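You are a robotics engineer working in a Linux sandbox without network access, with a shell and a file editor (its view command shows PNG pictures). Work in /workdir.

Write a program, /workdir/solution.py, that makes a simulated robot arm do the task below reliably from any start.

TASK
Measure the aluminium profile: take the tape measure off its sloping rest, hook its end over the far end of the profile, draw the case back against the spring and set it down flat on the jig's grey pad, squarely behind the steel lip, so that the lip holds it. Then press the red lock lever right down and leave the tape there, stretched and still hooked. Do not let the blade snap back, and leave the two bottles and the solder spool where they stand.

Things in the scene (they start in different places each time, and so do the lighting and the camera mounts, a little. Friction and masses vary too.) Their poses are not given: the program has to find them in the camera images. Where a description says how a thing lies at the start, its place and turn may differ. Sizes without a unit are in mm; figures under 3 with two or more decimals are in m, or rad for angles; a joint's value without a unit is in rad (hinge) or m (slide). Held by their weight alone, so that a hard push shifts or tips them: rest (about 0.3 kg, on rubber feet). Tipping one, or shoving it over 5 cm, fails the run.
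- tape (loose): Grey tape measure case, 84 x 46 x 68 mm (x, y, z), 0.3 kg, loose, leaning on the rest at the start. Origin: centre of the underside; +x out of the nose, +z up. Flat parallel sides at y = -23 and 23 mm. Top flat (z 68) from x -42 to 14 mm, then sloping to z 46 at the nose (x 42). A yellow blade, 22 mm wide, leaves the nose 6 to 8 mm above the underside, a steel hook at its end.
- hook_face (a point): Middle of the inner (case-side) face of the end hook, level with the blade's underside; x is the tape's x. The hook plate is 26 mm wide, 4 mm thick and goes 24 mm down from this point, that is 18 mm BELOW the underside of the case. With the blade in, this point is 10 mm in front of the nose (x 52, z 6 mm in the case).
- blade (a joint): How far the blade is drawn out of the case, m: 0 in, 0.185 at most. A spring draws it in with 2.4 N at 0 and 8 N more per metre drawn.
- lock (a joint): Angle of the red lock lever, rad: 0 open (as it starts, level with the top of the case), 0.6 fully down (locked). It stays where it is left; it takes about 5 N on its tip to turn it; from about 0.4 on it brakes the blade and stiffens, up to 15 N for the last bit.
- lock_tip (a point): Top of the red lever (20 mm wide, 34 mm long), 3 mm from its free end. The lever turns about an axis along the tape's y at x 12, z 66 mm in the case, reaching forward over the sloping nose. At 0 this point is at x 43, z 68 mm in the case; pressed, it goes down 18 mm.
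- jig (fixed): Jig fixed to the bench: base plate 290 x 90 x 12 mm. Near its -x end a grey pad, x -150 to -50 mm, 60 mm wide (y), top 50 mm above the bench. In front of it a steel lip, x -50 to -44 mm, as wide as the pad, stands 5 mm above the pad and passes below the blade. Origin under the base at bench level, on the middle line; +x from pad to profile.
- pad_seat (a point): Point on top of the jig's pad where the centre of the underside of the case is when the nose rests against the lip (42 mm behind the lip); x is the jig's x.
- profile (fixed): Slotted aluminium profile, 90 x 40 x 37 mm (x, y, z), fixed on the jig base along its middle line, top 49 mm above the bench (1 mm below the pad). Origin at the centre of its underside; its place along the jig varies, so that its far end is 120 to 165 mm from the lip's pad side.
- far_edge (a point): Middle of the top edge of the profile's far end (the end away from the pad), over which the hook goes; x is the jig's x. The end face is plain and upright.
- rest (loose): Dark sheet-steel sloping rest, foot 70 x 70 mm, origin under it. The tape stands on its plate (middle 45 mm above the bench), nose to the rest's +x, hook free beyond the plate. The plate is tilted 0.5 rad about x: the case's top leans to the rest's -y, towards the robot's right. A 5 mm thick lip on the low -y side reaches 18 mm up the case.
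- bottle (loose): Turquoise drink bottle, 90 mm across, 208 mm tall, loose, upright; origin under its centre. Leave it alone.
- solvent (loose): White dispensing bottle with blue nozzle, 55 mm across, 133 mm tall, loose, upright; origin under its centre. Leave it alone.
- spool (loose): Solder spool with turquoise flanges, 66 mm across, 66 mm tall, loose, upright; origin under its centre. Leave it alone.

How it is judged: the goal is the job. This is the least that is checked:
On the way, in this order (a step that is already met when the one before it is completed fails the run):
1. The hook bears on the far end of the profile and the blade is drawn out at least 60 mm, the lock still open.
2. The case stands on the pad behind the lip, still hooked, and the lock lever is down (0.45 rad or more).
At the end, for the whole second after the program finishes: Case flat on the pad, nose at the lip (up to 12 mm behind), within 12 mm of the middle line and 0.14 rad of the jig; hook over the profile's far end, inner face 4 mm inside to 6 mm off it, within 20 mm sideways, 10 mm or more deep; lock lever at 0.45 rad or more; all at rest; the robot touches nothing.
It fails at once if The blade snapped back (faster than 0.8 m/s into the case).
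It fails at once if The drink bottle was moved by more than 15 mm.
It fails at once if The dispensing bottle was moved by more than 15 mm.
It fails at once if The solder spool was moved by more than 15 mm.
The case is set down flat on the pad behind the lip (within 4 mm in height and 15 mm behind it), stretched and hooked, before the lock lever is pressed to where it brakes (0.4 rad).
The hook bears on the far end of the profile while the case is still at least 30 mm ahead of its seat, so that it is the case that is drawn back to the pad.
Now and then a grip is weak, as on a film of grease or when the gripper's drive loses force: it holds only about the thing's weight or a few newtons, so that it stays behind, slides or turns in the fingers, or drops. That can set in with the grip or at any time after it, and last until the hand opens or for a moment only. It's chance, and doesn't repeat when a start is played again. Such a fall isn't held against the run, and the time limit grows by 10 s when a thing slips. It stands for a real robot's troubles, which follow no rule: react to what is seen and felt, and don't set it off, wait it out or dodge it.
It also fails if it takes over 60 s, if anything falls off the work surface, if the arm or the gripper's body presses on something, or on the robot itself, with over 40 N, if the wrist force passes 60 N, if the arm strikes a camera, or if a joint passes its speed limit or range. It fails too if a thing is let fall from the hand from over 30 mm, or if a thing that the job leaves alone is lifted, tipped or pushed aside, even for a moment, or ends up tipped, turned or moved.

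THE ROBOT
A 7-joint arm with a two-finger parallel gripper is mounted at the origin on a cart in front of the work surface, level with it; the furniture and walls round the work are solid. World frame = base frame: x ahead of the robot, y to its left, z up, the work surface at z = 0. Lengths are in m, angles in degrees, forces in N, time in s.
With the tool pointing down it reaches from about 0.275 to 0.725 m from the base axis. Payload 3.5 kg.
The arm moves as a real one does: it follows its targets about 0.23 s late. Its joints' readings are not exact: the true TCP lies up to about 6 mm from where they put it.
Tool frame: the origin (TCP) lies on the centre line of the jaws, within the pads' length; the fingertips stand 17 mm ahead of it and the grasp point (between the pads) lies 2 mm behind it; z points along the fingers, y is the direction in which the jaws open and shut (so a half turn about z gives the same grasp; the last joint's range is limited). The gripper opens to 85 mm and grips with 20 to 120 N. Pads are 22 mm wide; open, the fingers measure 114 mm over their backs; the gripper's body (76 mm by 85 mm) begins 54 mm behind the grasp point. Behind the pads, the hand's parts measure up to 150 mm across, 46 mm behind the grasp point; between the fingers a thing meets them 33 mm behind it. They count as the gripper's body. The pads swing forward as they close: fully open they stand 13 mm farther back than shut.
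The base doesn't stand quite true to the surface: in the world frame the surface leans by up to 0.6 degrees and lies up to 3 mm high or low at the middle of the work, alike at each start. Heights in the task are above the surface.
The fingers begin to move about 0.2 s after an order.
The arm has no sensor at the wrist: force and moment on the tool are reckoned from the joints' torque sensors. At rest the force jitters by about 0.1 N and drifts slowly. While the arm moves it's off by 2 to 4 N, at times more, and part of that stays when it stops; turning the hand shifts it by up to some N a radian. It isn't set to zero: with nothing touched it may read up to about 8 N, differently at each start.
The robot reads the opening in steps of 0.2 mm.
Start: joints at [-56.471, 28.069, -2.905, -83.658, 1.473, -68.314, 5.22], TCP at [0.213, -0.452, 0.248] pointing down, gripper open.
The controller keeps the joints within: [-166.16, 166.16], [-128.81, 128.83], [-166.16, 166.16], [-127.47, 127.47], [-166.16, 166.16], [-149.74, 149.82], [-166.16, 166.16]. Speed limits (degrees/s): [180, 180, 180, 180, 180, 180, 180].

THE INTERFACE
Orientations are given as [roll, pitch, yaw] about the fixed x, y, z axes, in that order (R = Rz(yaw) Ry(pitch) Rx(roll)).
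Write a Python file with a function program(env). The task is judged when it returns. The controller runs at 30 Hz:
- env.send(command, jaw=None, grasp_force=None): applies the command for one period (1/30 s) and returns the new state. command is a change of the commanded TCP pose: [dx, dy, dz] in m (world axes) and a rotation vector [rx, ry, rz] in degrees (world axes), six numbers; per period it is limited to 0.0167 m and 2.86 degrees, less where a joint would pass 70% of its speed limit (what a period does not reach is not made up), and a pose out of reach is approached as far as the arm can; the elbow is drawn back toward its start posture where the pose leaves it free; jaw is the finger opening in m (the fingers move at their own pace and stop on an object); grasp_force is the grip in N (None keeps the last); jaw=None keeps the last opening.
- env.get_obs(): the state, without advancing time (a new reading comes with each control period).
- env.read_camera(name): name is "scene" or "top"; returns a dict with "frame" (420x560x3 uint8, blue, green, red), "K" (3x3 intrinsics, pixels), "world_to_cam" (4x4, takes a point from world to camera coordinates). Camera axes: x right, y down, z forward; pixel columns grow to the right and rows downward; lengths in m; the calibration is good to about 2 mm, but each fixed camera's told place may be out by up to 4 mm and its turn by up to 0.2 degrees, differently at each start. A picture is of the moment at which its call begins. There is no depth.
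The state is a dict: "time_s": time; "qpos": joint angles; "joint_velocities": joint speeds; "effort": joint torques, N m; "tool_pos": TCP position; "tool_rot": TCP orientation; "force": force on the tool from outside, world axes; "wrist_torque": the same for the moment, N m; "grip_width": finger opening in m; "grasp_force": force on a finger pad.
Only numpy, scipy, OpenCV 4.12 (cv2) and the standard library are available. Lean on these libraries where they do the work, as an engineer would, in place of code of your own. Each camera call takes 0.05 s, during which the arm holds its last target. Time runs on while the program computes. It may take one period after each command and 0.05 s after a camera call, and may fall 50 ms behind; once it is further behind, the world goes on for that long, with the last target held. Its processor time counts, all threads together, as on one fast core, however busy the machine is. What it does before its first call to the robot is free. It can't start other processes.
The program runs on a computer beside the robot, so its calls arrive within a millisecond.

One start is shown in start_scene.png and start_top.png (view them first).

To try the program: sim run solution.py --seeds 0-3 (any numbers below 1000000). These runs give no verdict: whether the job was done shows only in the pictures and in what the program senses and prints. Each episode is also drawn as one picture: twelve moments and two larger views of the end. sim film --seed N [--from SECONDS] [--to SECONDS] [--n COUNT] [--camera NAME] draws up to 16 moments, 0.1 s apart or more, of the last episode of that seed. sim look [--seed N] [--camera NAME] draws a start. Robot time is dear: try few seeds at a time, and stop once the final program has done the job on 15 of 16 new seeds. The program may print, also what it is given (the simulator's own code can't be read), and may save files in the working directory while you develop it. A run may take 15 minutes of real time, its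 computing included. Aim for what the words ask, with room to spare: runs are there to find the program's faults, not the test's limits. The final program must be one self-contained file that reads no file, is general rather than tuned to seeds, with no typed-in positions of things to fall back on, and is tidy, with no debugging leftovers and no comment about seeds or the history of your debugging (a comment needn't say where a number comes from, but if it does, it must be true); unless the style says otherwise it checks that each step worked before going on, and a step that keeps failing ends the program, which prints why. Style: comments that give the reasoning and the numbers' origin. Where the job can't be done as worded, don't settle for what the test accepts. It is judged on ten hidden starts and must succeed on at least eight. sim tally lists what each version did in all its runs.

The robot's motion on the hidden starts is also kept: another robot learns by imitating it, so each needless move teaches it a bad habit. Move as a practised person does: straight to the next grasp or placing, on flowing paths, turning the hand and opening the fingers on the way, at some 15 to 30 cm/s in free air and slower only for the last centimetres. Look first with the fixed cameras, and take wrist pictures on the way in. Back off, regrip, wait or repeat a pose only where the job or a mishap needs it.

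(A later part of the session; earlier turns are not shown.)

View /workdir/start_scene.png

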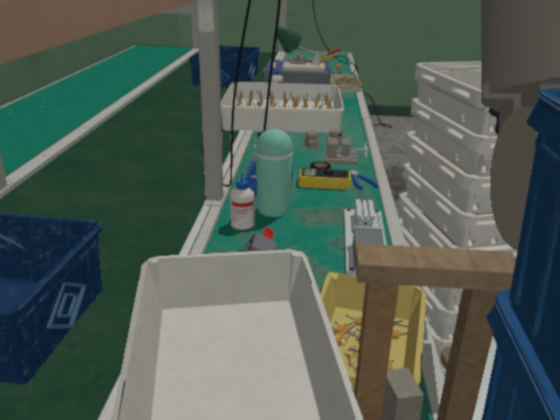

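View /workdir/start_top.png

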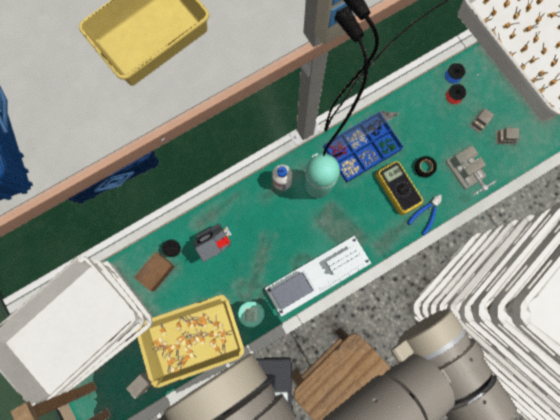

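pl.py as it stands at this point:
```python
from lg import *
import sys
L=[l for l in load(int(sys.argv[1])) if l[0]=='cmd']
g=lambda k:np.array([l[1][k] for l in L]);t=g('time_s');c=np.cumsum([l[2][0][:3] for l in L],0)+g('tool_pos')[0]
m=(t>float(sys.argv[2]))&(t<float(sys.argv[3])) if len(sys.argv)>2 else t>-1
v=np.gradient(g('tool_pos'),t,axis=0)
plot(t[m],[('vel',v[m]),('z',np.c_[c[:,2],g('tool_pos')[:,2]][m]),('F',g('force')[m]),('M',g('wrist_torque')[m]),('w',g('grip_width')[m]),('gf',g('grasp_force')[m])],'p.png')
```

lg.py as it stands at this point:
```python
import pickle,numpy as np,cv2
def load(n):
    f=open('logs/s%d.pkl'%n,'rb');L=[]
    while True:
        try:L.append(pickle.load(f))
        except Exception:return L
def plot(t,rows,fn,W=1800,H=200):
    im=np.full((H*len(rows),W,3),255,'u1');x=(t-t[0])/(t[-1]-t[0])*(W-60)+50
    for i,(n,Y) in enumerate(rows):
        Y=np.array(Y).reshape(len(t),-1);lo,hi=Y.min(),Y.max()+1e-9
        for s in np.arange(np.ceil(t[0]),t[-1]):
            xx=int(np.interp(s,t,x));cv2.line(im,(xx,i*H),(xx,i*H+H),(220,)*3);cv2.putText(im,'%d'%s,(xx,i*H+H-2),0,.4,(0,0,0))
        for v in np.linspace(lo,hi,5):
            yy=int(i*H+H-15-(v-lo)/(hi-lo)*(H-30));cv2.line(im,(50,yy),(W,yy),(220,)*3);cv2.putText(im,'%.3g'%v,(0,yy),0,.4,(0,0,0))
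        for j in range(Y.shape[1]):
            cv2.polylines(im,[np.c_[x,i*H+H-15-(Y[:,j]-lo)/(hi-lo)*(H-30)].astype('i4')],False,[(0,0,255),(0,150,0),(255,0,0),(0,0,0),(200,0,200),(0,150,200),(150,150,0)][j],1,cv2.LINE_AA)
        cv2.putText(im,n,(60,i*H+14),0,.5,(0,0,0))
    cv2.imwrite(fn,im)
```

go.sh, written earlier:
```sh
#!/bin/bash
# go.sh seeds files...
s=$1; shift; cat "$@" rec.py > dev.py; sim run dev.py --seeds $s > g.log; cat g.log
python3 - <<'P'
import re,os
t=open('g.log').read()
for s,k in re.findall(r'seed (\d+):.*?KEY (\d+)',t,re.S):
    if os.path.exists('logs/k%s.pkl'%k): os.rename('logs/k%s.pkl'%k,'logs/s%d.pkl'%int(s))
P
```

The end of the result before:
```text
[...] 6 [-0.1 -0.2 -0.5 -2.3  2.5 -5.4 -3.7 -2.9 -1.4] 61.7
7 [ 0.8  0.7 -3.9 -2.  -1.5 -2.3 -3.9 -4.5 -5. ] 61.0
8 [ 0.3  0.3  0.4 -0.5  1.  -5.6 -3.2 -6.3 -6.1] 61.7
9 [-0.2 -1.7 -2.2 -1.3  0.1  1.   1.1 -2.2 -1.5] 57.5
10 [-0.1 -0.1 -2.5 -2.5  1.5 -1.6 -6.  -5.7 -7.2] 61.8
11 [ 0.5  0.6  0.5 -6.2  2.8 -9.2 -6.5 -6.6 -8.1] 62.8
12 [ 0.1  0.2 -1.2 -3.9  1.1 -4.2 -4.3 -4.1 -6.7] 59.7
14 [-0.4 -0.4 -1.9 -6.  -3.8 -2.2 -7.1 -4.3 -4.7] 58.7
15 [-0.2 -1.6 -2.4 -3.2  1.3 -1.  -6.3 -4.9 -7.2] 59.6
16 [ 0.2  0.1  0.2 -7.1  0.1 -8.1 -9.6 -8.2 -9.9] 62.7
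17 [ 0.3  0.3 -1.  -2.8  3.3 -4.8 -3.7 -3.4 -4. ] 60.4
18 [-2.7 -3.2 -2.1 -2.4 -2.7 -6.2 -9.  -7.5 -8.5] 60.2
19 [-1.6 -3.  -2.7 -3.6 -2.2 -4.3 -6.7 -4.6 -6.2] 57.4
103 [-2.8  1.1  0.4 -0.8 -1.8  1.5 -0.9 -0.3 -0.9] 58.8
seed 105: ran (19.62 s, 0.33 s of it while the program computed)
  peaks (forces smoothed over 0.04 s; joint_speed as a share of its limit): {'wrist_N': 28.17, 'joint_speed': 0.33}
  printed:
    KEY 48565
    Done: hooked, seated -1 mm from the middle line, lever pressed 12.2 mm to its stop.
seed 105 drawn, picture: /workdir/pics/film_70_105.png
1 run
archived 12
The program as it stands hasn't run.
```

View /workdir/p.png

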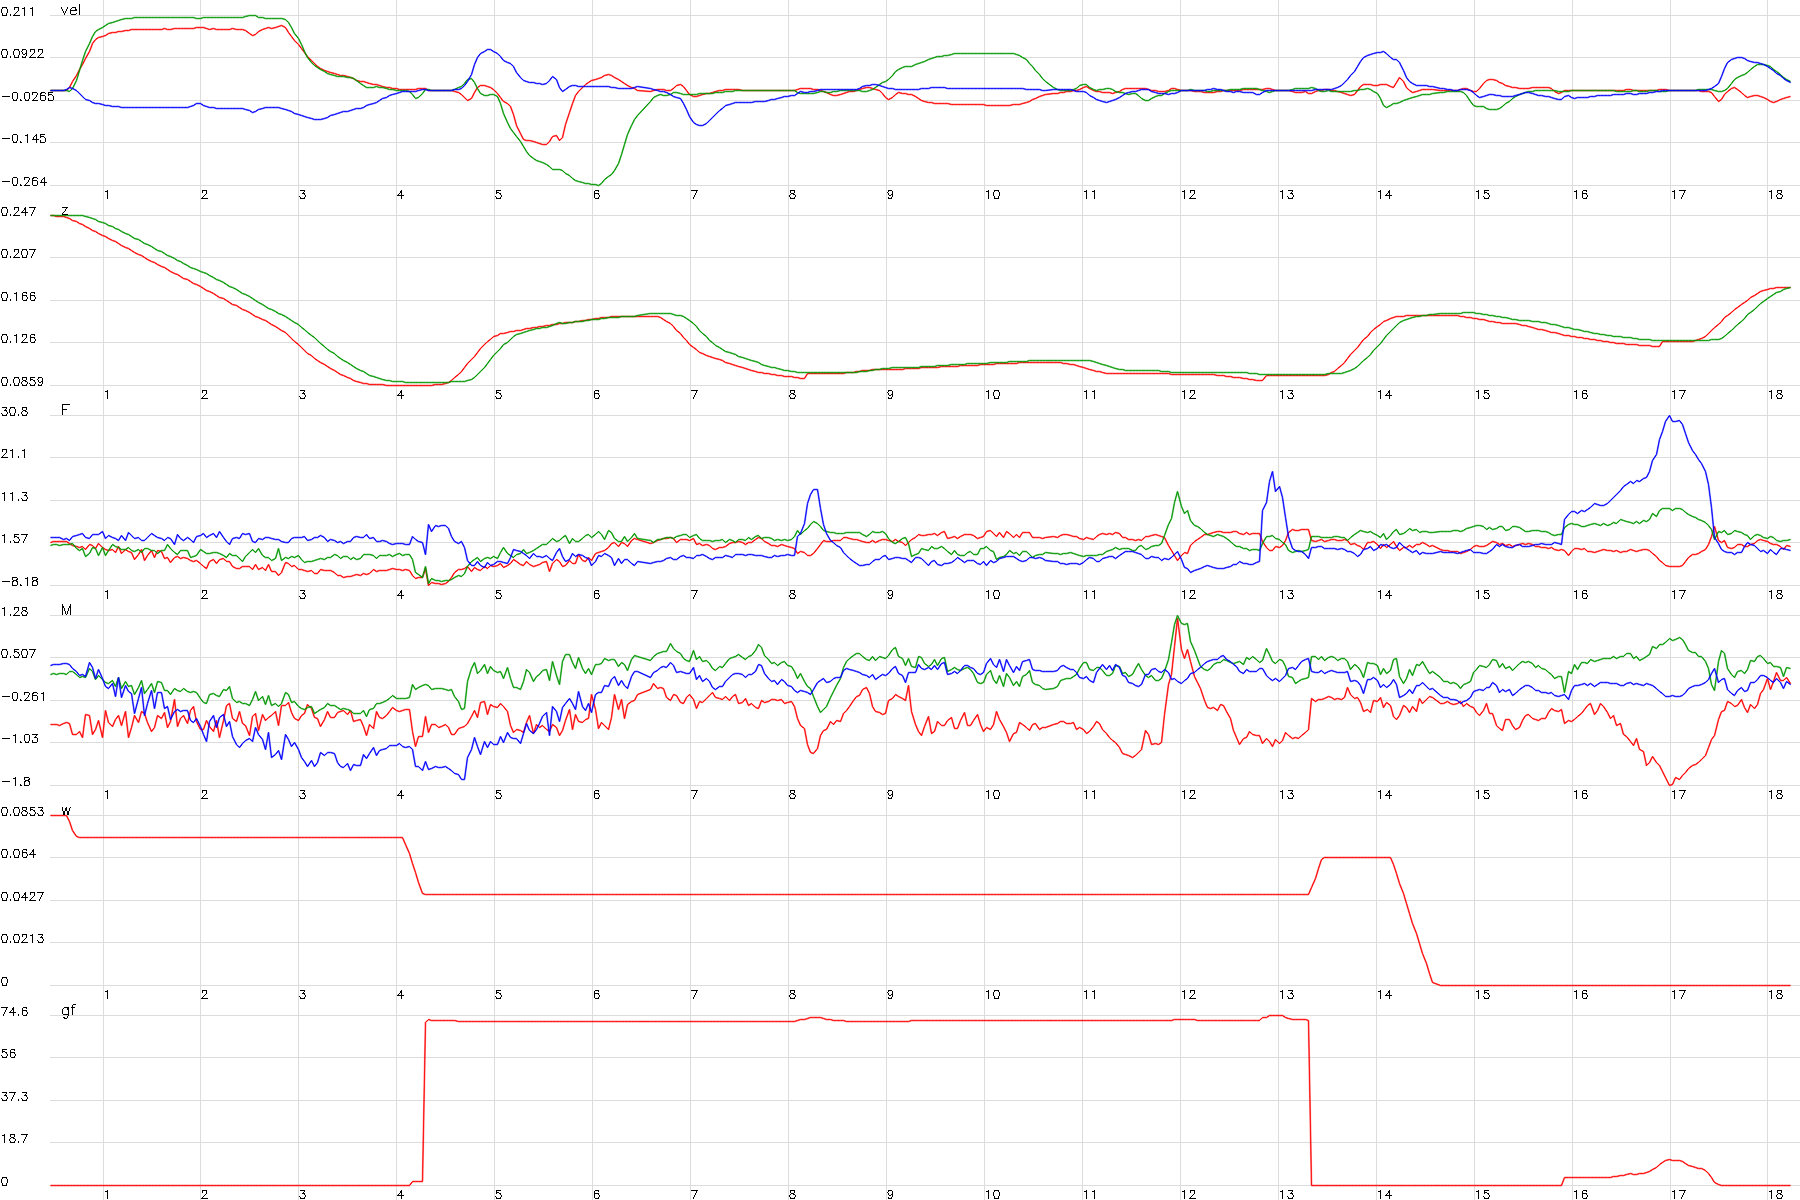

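```bash
cd /workdir && awk 'length>120' solution.py; sim run solution.py --seeds 108-111; sim tally | tail -1
```

```text
seed 108: ran (19.0 s, 0.47 s of it while the program computed)
  peaks (forces smoothed over 0.04 s; joint_speed as a share of its limit): {'wrist_N': 26.38, 'joint_speed': 0.36}
  printed:
    Done: hooked, seated -1 mm from the middle line, lever pressed 12.1 mm to its stop.
seed 109: ran (22.28 s, 0.62 s of it while the program computed)
  peaks (forces smoothed over 0.04 s; joint_speed as a share of its limit): {'wrist_N': 34.48, 'joint_speed': 0.26}
  printed:
    The grip is weak: putting the tape back to grip it afresh.
    Done: hooked, seated +1 mm from the middle line, lever pressed 12.2 mm to its stop.
seed 110: ran (19.72 s, 0.39 s of it while the program computed)
  peaks (forces smoothed over 0.04 s; joint_speed as a share of its limit): {'wrist_N': 31.4, 'joint_speed': 0.24}
  printed:
    Done: hooked, seated -0 mm from the middle line, lever pressed 12.1 mm to its stop.
seed 111: ran (19.46 s, 0.23 s of it while the program computed)
  peaks (forces smoothed over 0.04 s; joint_speed as a share of its limit): {'wrist_N': 31.59, 'joint_speed': 0.26}
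  printed:
    Done: hooked, seated -2 mm from the middle line, lever pressed 13.3 mm to its stop.
seed 108 drawn, picture: /workdir/pics/film_74_108.png
seed 109 drawn, picture: /workdir/pics/film_74_109.png
seed 110 drawn, picture: /workdir/pics/film_74_110.png
seed 111 drawn, picture: /workdir/pics/film_74_111.png
4 run
version 22, solution.py as it stands: 4 runs, on seeds 108-111; peak wrist force 34 N, highest fall 0 mm, largest shift of a thing to be left alone 6 mm
```

```bash
cd /workdir && sim run solution.py --seeds 112-115; sim tally | tail -1; cat > ends.py <<'E'
import cv2,sys,glob,numpy as np
R=[]
for n in sys.argv[1:]:
    f=max(glob.glob('pics/film_*_%s.png'%n),key=lambda f:int(f.split('_')[1])); a=cv2.imread(f)
    t=cv2.resize(a[830:1010,190:430],None,fx=2,fy=2,interpolation=cv2.INTER_CUBIC); s=cv2.resize(a[810:990,810:1020],None,fx=2,fy=2,interpolation=cv2.INTER_CUBIC)
    b=np.hstack([t,s]); cv2.putText(b,n,(5,25),0,.9,(0,0,255),2); R.append(b)
cv2.imwrite('p.png',np.vstack([np.hstack(R[i:i+2]) for i in range(0,len(R),2)]))
E
python3 ends.py 108 109 110 111 112 113 114 115
```

View /workdir/p.png

```text
seed 112: ran (18.96 s, 0.23 s of it while the program computed)
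  peaks (forces smoothed over 0.04 s; joint_speed as a share of its limit): {'wrist_N': 33.84, 'joint_speed': 0.44}
  printed:
    Done: hooked, seated -0 mm from the middle line, lever pressed 12.1 mm to its stop.
seed 113: ran (19.48 s, 0.22 s of it while the program computed)
  peaks (forces smoothed over 0.04 s; joint_speed as a share of its limit): {'wrist_N': 27.71, 'joint_speed': 0.25}
  printed:
    Done: hooked, seated -2 mm from the middle line, lever pressed 12.4 mm to its stop.
seed 114: ran (29.85 s, 1.45 s of it while the program computed)
  peaks (forces smoothed over 0.04 s; joint_speed as a share of its limit): {'wrist_N': 47.79, 'joint_speed': 0.53}
  printed:
    The grip is weak: putting the tape back to grip it afresh.
    Mishap: the lever is not under the fingertips.
    Done: hooked, seated -4 mm from the middle line, lever pressed 11.8 mm to its stop.
seed 115: stopped at 23.79 s: the arm or the gripper's body pressed on something with over 40 N (gripper body on tape_c1) (23.79 s, 1.34 s of it while the program computed)
  peaks (forces smoothed over 0.04 s; joint_speed as a share of its limit): {'wrist_N': 20.09, 'joint_speed': 0.31}
  printed:
    Mishap: the lip was not felt.
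seed 112 drawn, picture: /workdir/pics/film_78_112.png
seed 113 drawn, picture: /workdir/pics/film_78_113.png
seed 114 drawn, picture: /workdir/pics/film_78_114.png
seed 115 drawn, picture: /workdir/pics/film_78_115.png
4 run
version 22, solution.py as it stands: 8 runs, on seeds 108-115; peak wrist force 48 N, highest fall 1 mm, largest shift of a thing to be left alone 10 mm
```

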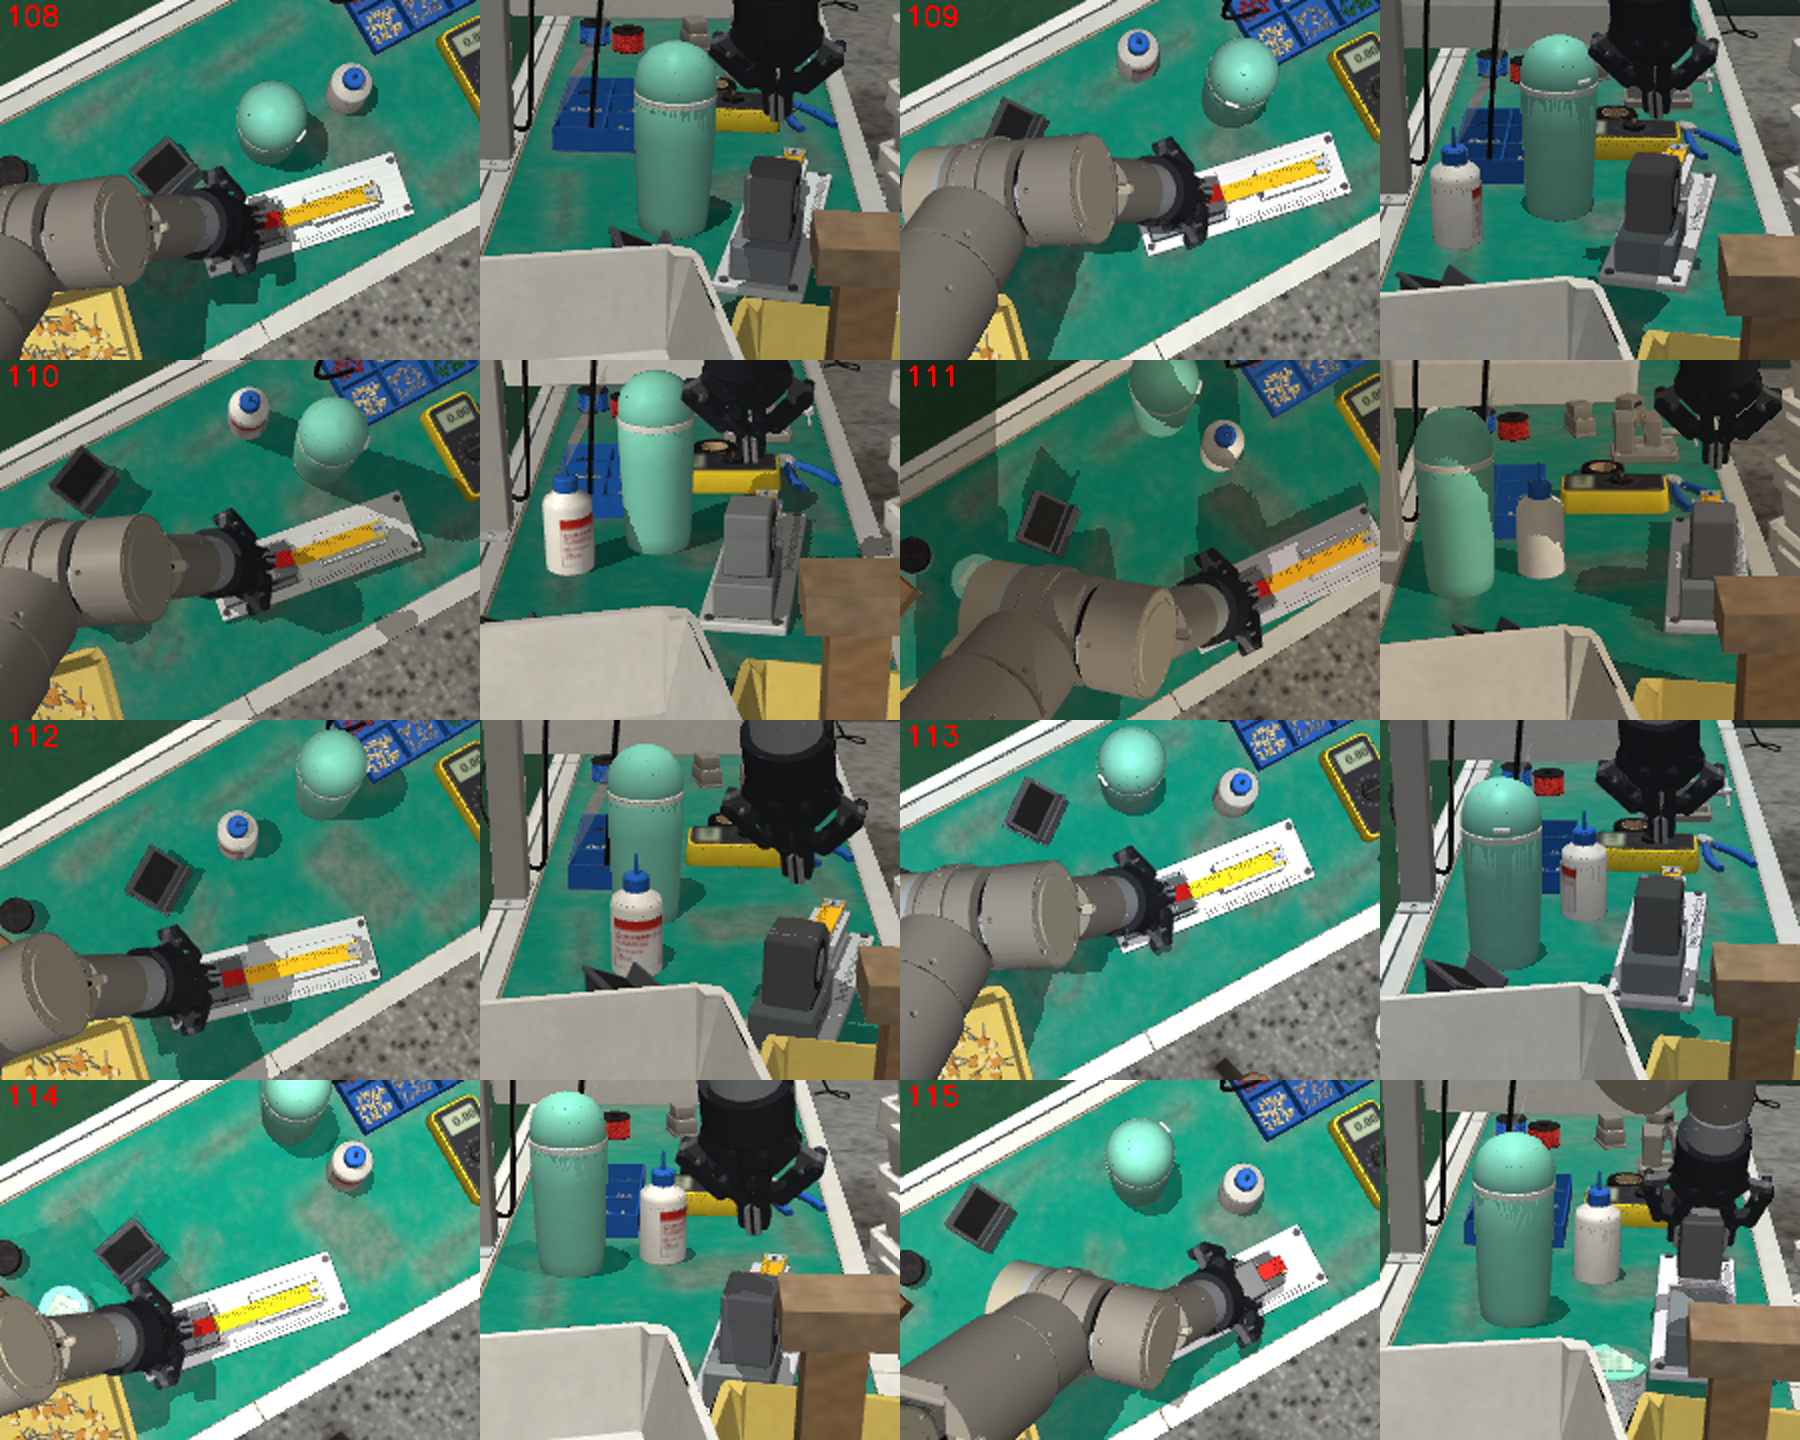

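```bash
cd /workdir && sim film --seed 115 --from 8 --to 18 --n 16 --camera scene; sim film --seed 114 --from 13 --to 22 --n 16 --camera top; ./go.sh 114-115 solution.py; python3 pl.py 115 5 20; cp p.png p1.png; python3 pl.py 114 5 30; cp p.png p2.png
```

View /workdir/p1.png

```text
picture: /workdir/pics/part_4_115.png
picture: /workdir/pics/part_5_114.png
seed 114: ran (47.05 s, 2.25 s of it while the program computed)
  peaks (forces smoothed over 0.04 s; joint_speed as a share of its limit): {'wrist_N': 47.85, 'joint_speed': 0.59}
  printed:
    KEY 90031
    Mishap: the lip was not felt.
    Mishap: the lip was not felt.
    Stopped: the elbow is dropping towards the bench.
seed 115: stopped at 70.00 s: out of time (70.0 s, 3.09 s of it while the program computed)
  peaks (forces smoothed over 0.04 s; joint_speed as a share of its limit): {'wrist_N': 58.19, 'joint_speed': 0.45}
  printed:
    KEY 73469
    Mishap: the tape did not stay behind the lip.
    Mishap: the lip was not felt.
    Mishap: the lip was not felt.
    Mishap: the lip was not felt.
seed 114 drawn, picture: /workdir/pics/film_80_114.png
seed 115 drawn, picture: /workdir/pics/film_80_115.png
2 run
archived 13
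```

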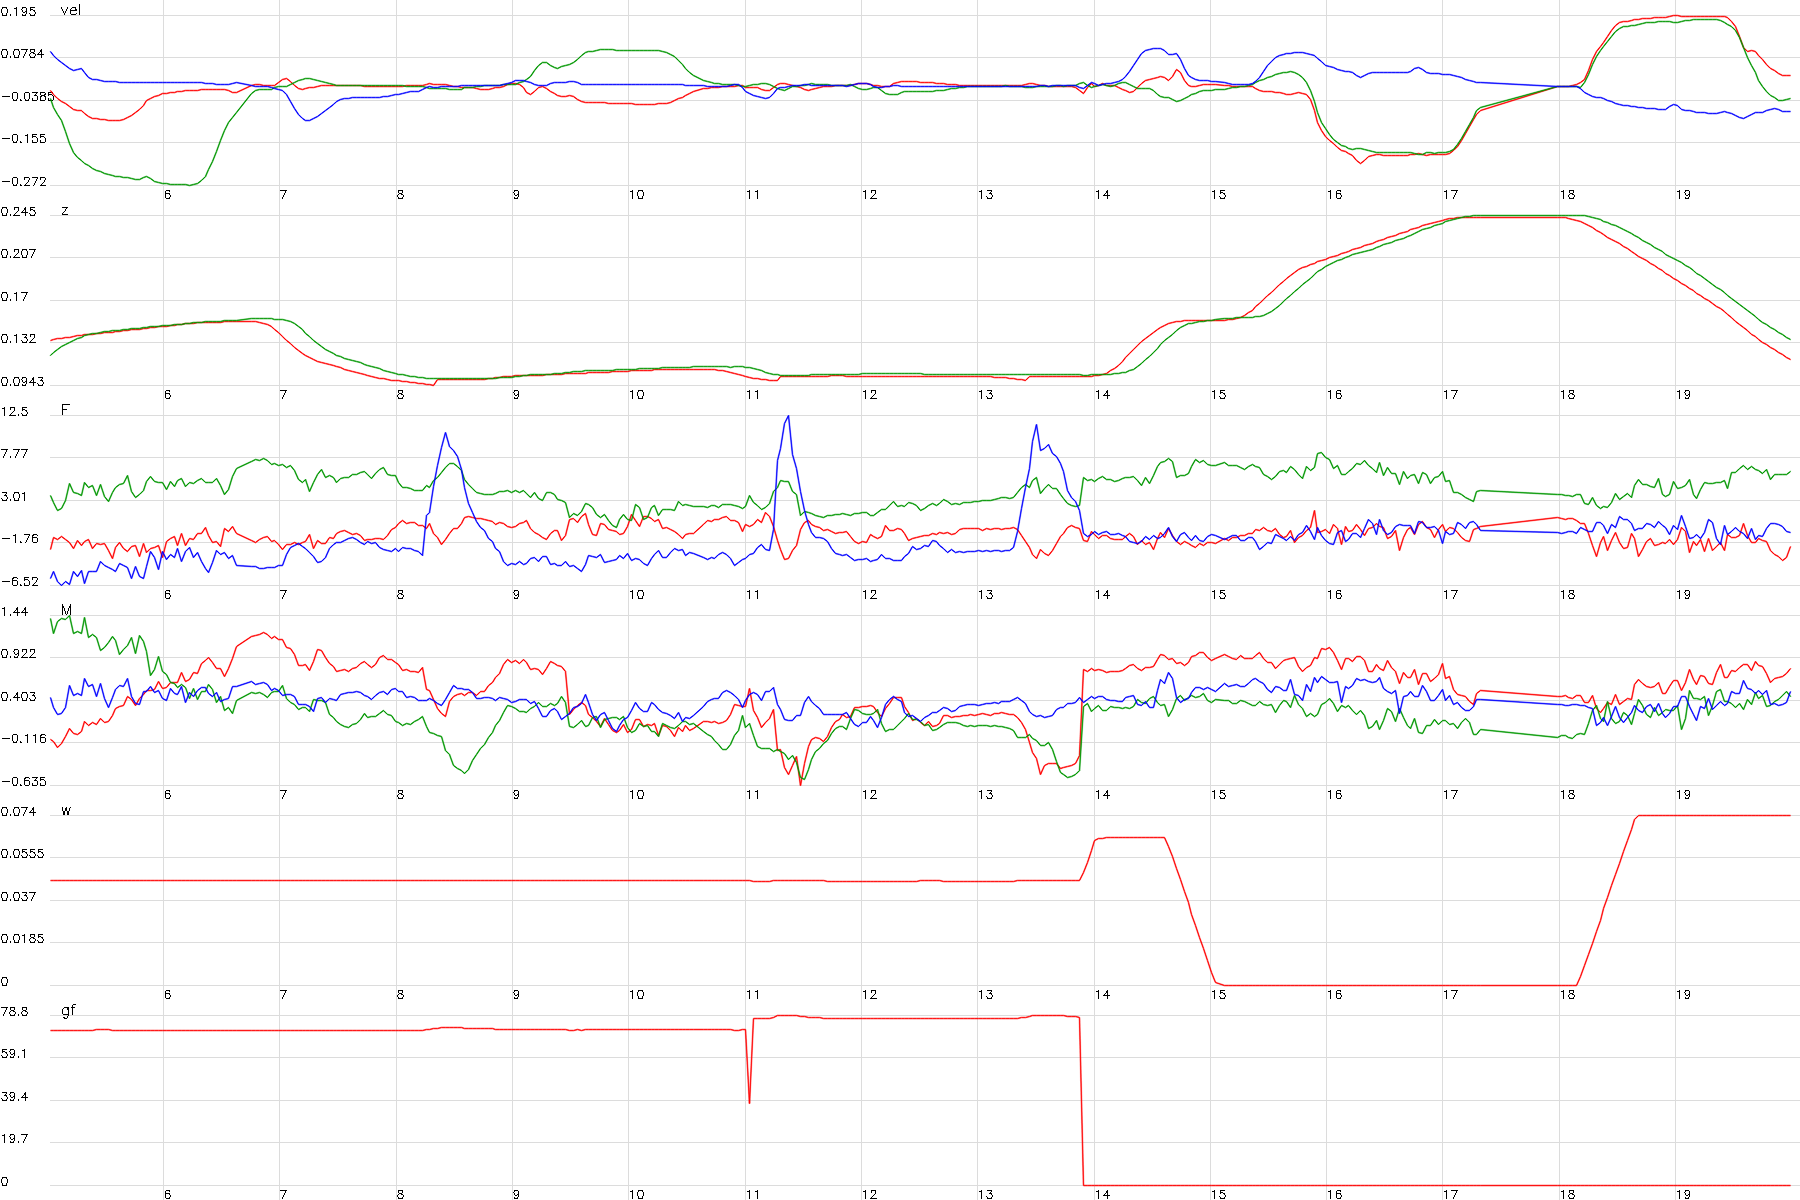

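```bash
cd /workdir && cat > rp.py <<'E'
# replay a log through the program, printing estimates and drawing them
from lg import *
import sys, importlib
S=importlib.import_module(sys.argv[3] if len(sys.argv)>3 else 'solution')
np.set_printoptions(suppress=True,precision=1,linewidth=170)
n=int(sys.argv[1]); T=float(sys.argv[2]); L=load(n)
class End(Exception):pass
class E:
    i=0;o=L[0][1]
    def get_obs(s): return L[2][1] if s.i==2 else s.o
    def read_camera(s,nm):
        l=L[s.i]; s.i+=1
        if l[0]!=nm: print('diverged',l[0],nm);raise End
        return l[2]
    def send(s,c,**k):
        l=L[s.i]; s.i+=1
        if l[0]!='cmd' or l[1]['time_s']>T: raise End
        s.o=l[1]; return l[1]
E.get_obs=lambda s:s.o
R=[]
def draw(v,Ts,c,solids):
    c=v.project(c).round(); a=cv2.resize(cv2.getRectSubPix(v.image.astype('u1'),(75,75),tuple(c)),None,fx=6,fy=6,interpolation=cv2.INTER_CUBIC)
    for Tq,col,so in zip(Ts,[(255,0,255),(0,255,255),(255,255,0)],solids):
        if Tq is not None:
            for p in v.outline(Tq,so)[1]: cv2.circle(a,tuple(((p-c+37.5)*6).astype(int)),1,col,-1)
    R.append(a)
j=S.Job(E()); print('jig',j.jig[:3,3]*1e3,'far',j.far_end,'nudge',j.nudge,'roll',j.roll)
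for nm,k in (('top',0),('scene',1)): draw(S.View(L[k][2],j.nudge[nm]),[None,j.jig],S.apply(j.jig,[-.09,0,.05]),[None,[S.PLATE,S.PAD]])
def wrap(name):
    f=getattr(S,name)
    def g(v,e):
        r=f(v,e); print('%.1f'%j.arm.time,name,None if r is None else (S.difference(np.eye(4),S.inv(e)@r)*1e3),'nose',j.nose(e)*1e3)
        for w in (v if isinstance(v,list) else [v]): draw(w,[e,r],S.apply(e,S.CASE_MIDDLE),[S.TAPE]*2)
        return r
    setattr(S,name,g)
wrap('find_tape_in_hand');wrap('find_tape_from_above')
mv=j.arm.move
def move(*a,**k):
    r=mv(*a,**k)
    if not r: print('%.1f'%j.arm.time,'stop nose',j.nose()*1e3,'F',j.arm.stop_force@j.jig[:3,:3],'weak',j.arm.weak)
    return r
j.arm.move=move
try: j.run()
except (End,IndexError): pass
while len(R)%4:R.append(R[0]*0)
cv2.imwrite(sys.argv[4] if len(sys.argv)>4 else 'p.png',np.vstack([np.hstack(R[i:i+4]) for i in range(0,len(R),4)]))
E
cp solution.py solution_v22.py; python3 rp.py 115 45 solution p1.png; python3 rp.py 114 45 solution p.png; python3 rp.py 105 45 solution /tmp/x.png
```

View /workdir/p1.png

View /workdir/p.png

```text
jig [ 507.9 -294.4    0. ] far 0.067 nudge {'top': (0, 0), 'scene': array([-1.2, -1.1])} roll 0.0
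6.6 find_tape_in_hand [ 3.8 -3.1  4.6  0.   0.1 -0. ] nose [63.4  2.8 98.9]
8.6 stop nose [73.5 -3.  51.8] F [1.4 0.4 7.7] weak False
10.6 find_tape_from_above [-1.3  1.1 -0.1 -0.  -0.  -0. ] nose [-52.6  -0.   59. ]
11.5 stop nose [-56.1  -0.5  54.2] F [-2.5 -0.  10.5] weak True
13.7 stop nose [-43.1  -0.1  54.6] F [-2.9  0.1  7.4] weak True
Mishap: the tape did not stay behind the lip.
21.9 find_tape_in_hand [ 1.8 -2.8  1.1  0.   0.1  0. ] nose [65.3 -1.3 98.8]
24.0 stop nose [71.8  0.2 52.2] F [-1.5 -0.2  9. ] weak False
25.9 find_tape_from_above [-1.3 -0.9 -0.1  0.  -0.  -0. ] nose [-53.    0.1  59.1]
26.9 stop nose [-56.7  -0.9  54.5] F [-3.8 -2.5  9.7] weak False
30.0 stop nose [-53.5  -1.1  54.2] F [-2.6  0.1  8.6] weak False
Mishap: the lip was not felt.
32.6 stop nose [-51.9   0.3  54.2] F [-2.7 -2.8  7.5] weak False
40.3 find_tape_in_hand [ 2.8 -2.1 -3.8 -0.   0.  -0. ] nose [65.2 -1.3 98.6]
42.8 stop nose [71.8  0.5 46.8] F [0.9 0.6 7.1] weak False
44.7 find_tape_from_above [-2.1 -0.2 -0.1 -0.   0.   0. ] nose [-53.2   0.1  59.1]
jig [ 465.8 -183.6    0. ] far 0.098 nudge {'top': (0, 0), 'scene': array([-4.,  1.])} roll 0.0
5.7 find_tape_in_hand [  7.4 -10.3   0.3   0.    0.1   0. ] nose [91.9  7.1 98.2]
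8.1 stop nose [104.4  -2.5  51.3] F [-2.6 -0.5  9.7] weak False
10.4 find_tape_from_above [-2.9  1.5 -0.1  0.  -0.  -0. ] nose [-53.1   0.5  60.5]
11.9 stop nose [-48.4  -1.3  52.2] F [-2.9  0.9  7.5] weak False
14.2 stop nose [-47.    0.5  51.9] F [-2.9 -0.3  7.6] weak False
Mishap: the lip was not felt.
16.4 stop nose [-46.7   1.2  51.5] F [-2.3 -1.3  9.7] weak False
25.0 find_tape_in_hand [ 3.4 -6.1 -3.7 -0.  -0.   0. ] nose [95.  -1.5 99.7]
27.0 stop nose [101.7   1.2  50.6] F [-1.9 -2.4  9.6] weak False
29.2 find_tape_from_above [-0.5 -1.  -0.   0.   0.   0. ] nose [-53.1   0.5  60.6]
30.4 stop nose [-53.6  -0.6  52.7] F [-2.  -2.2  7.7] weak False
33.1 stop nose [-53.1  -1.   52.5] F [-1.7  0.2  8.9] weak False
33.4 stop nose [-53.5  -2.   52.6] F [-1.   2.3 11.6] weak False
Mishap: the lip was not felt.
34.1 stop nose [-52.8  -2.1  52.2] F [-5.4 -2.9 12.7] weak False
jig [ 541.  -211.7    0. ] far 0.09 nudge {'top': (0, 0), 'scene': array([ 2.2, -3.2])} roll 0.0
6.5 find_tape_in_hand [-4.5  3.4  7.2  0.   0.  -0. ] nose [83.8  3.8 98.5]
8.4 stop nose [96.1 -2.3 52.5] F [-2.2 -2.1  7.9] weak False
10.6 find_tape_from_above [-1.5  0.2 -0.1  0.  -0.  -0. ] nose [-53.7  -0.   60. ]
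12.1 stop nose [-50.2  -1.6  50.7] F [-7.1  0.4 -0.2] weak False
13.1 stop nose [-50.7  -1.2  49.1] F [-2.7 -0.2 11.1] weak False
Done: hooked, seated -1 mm from the middle line, lever pressed 12.2 mm to its stop.
```

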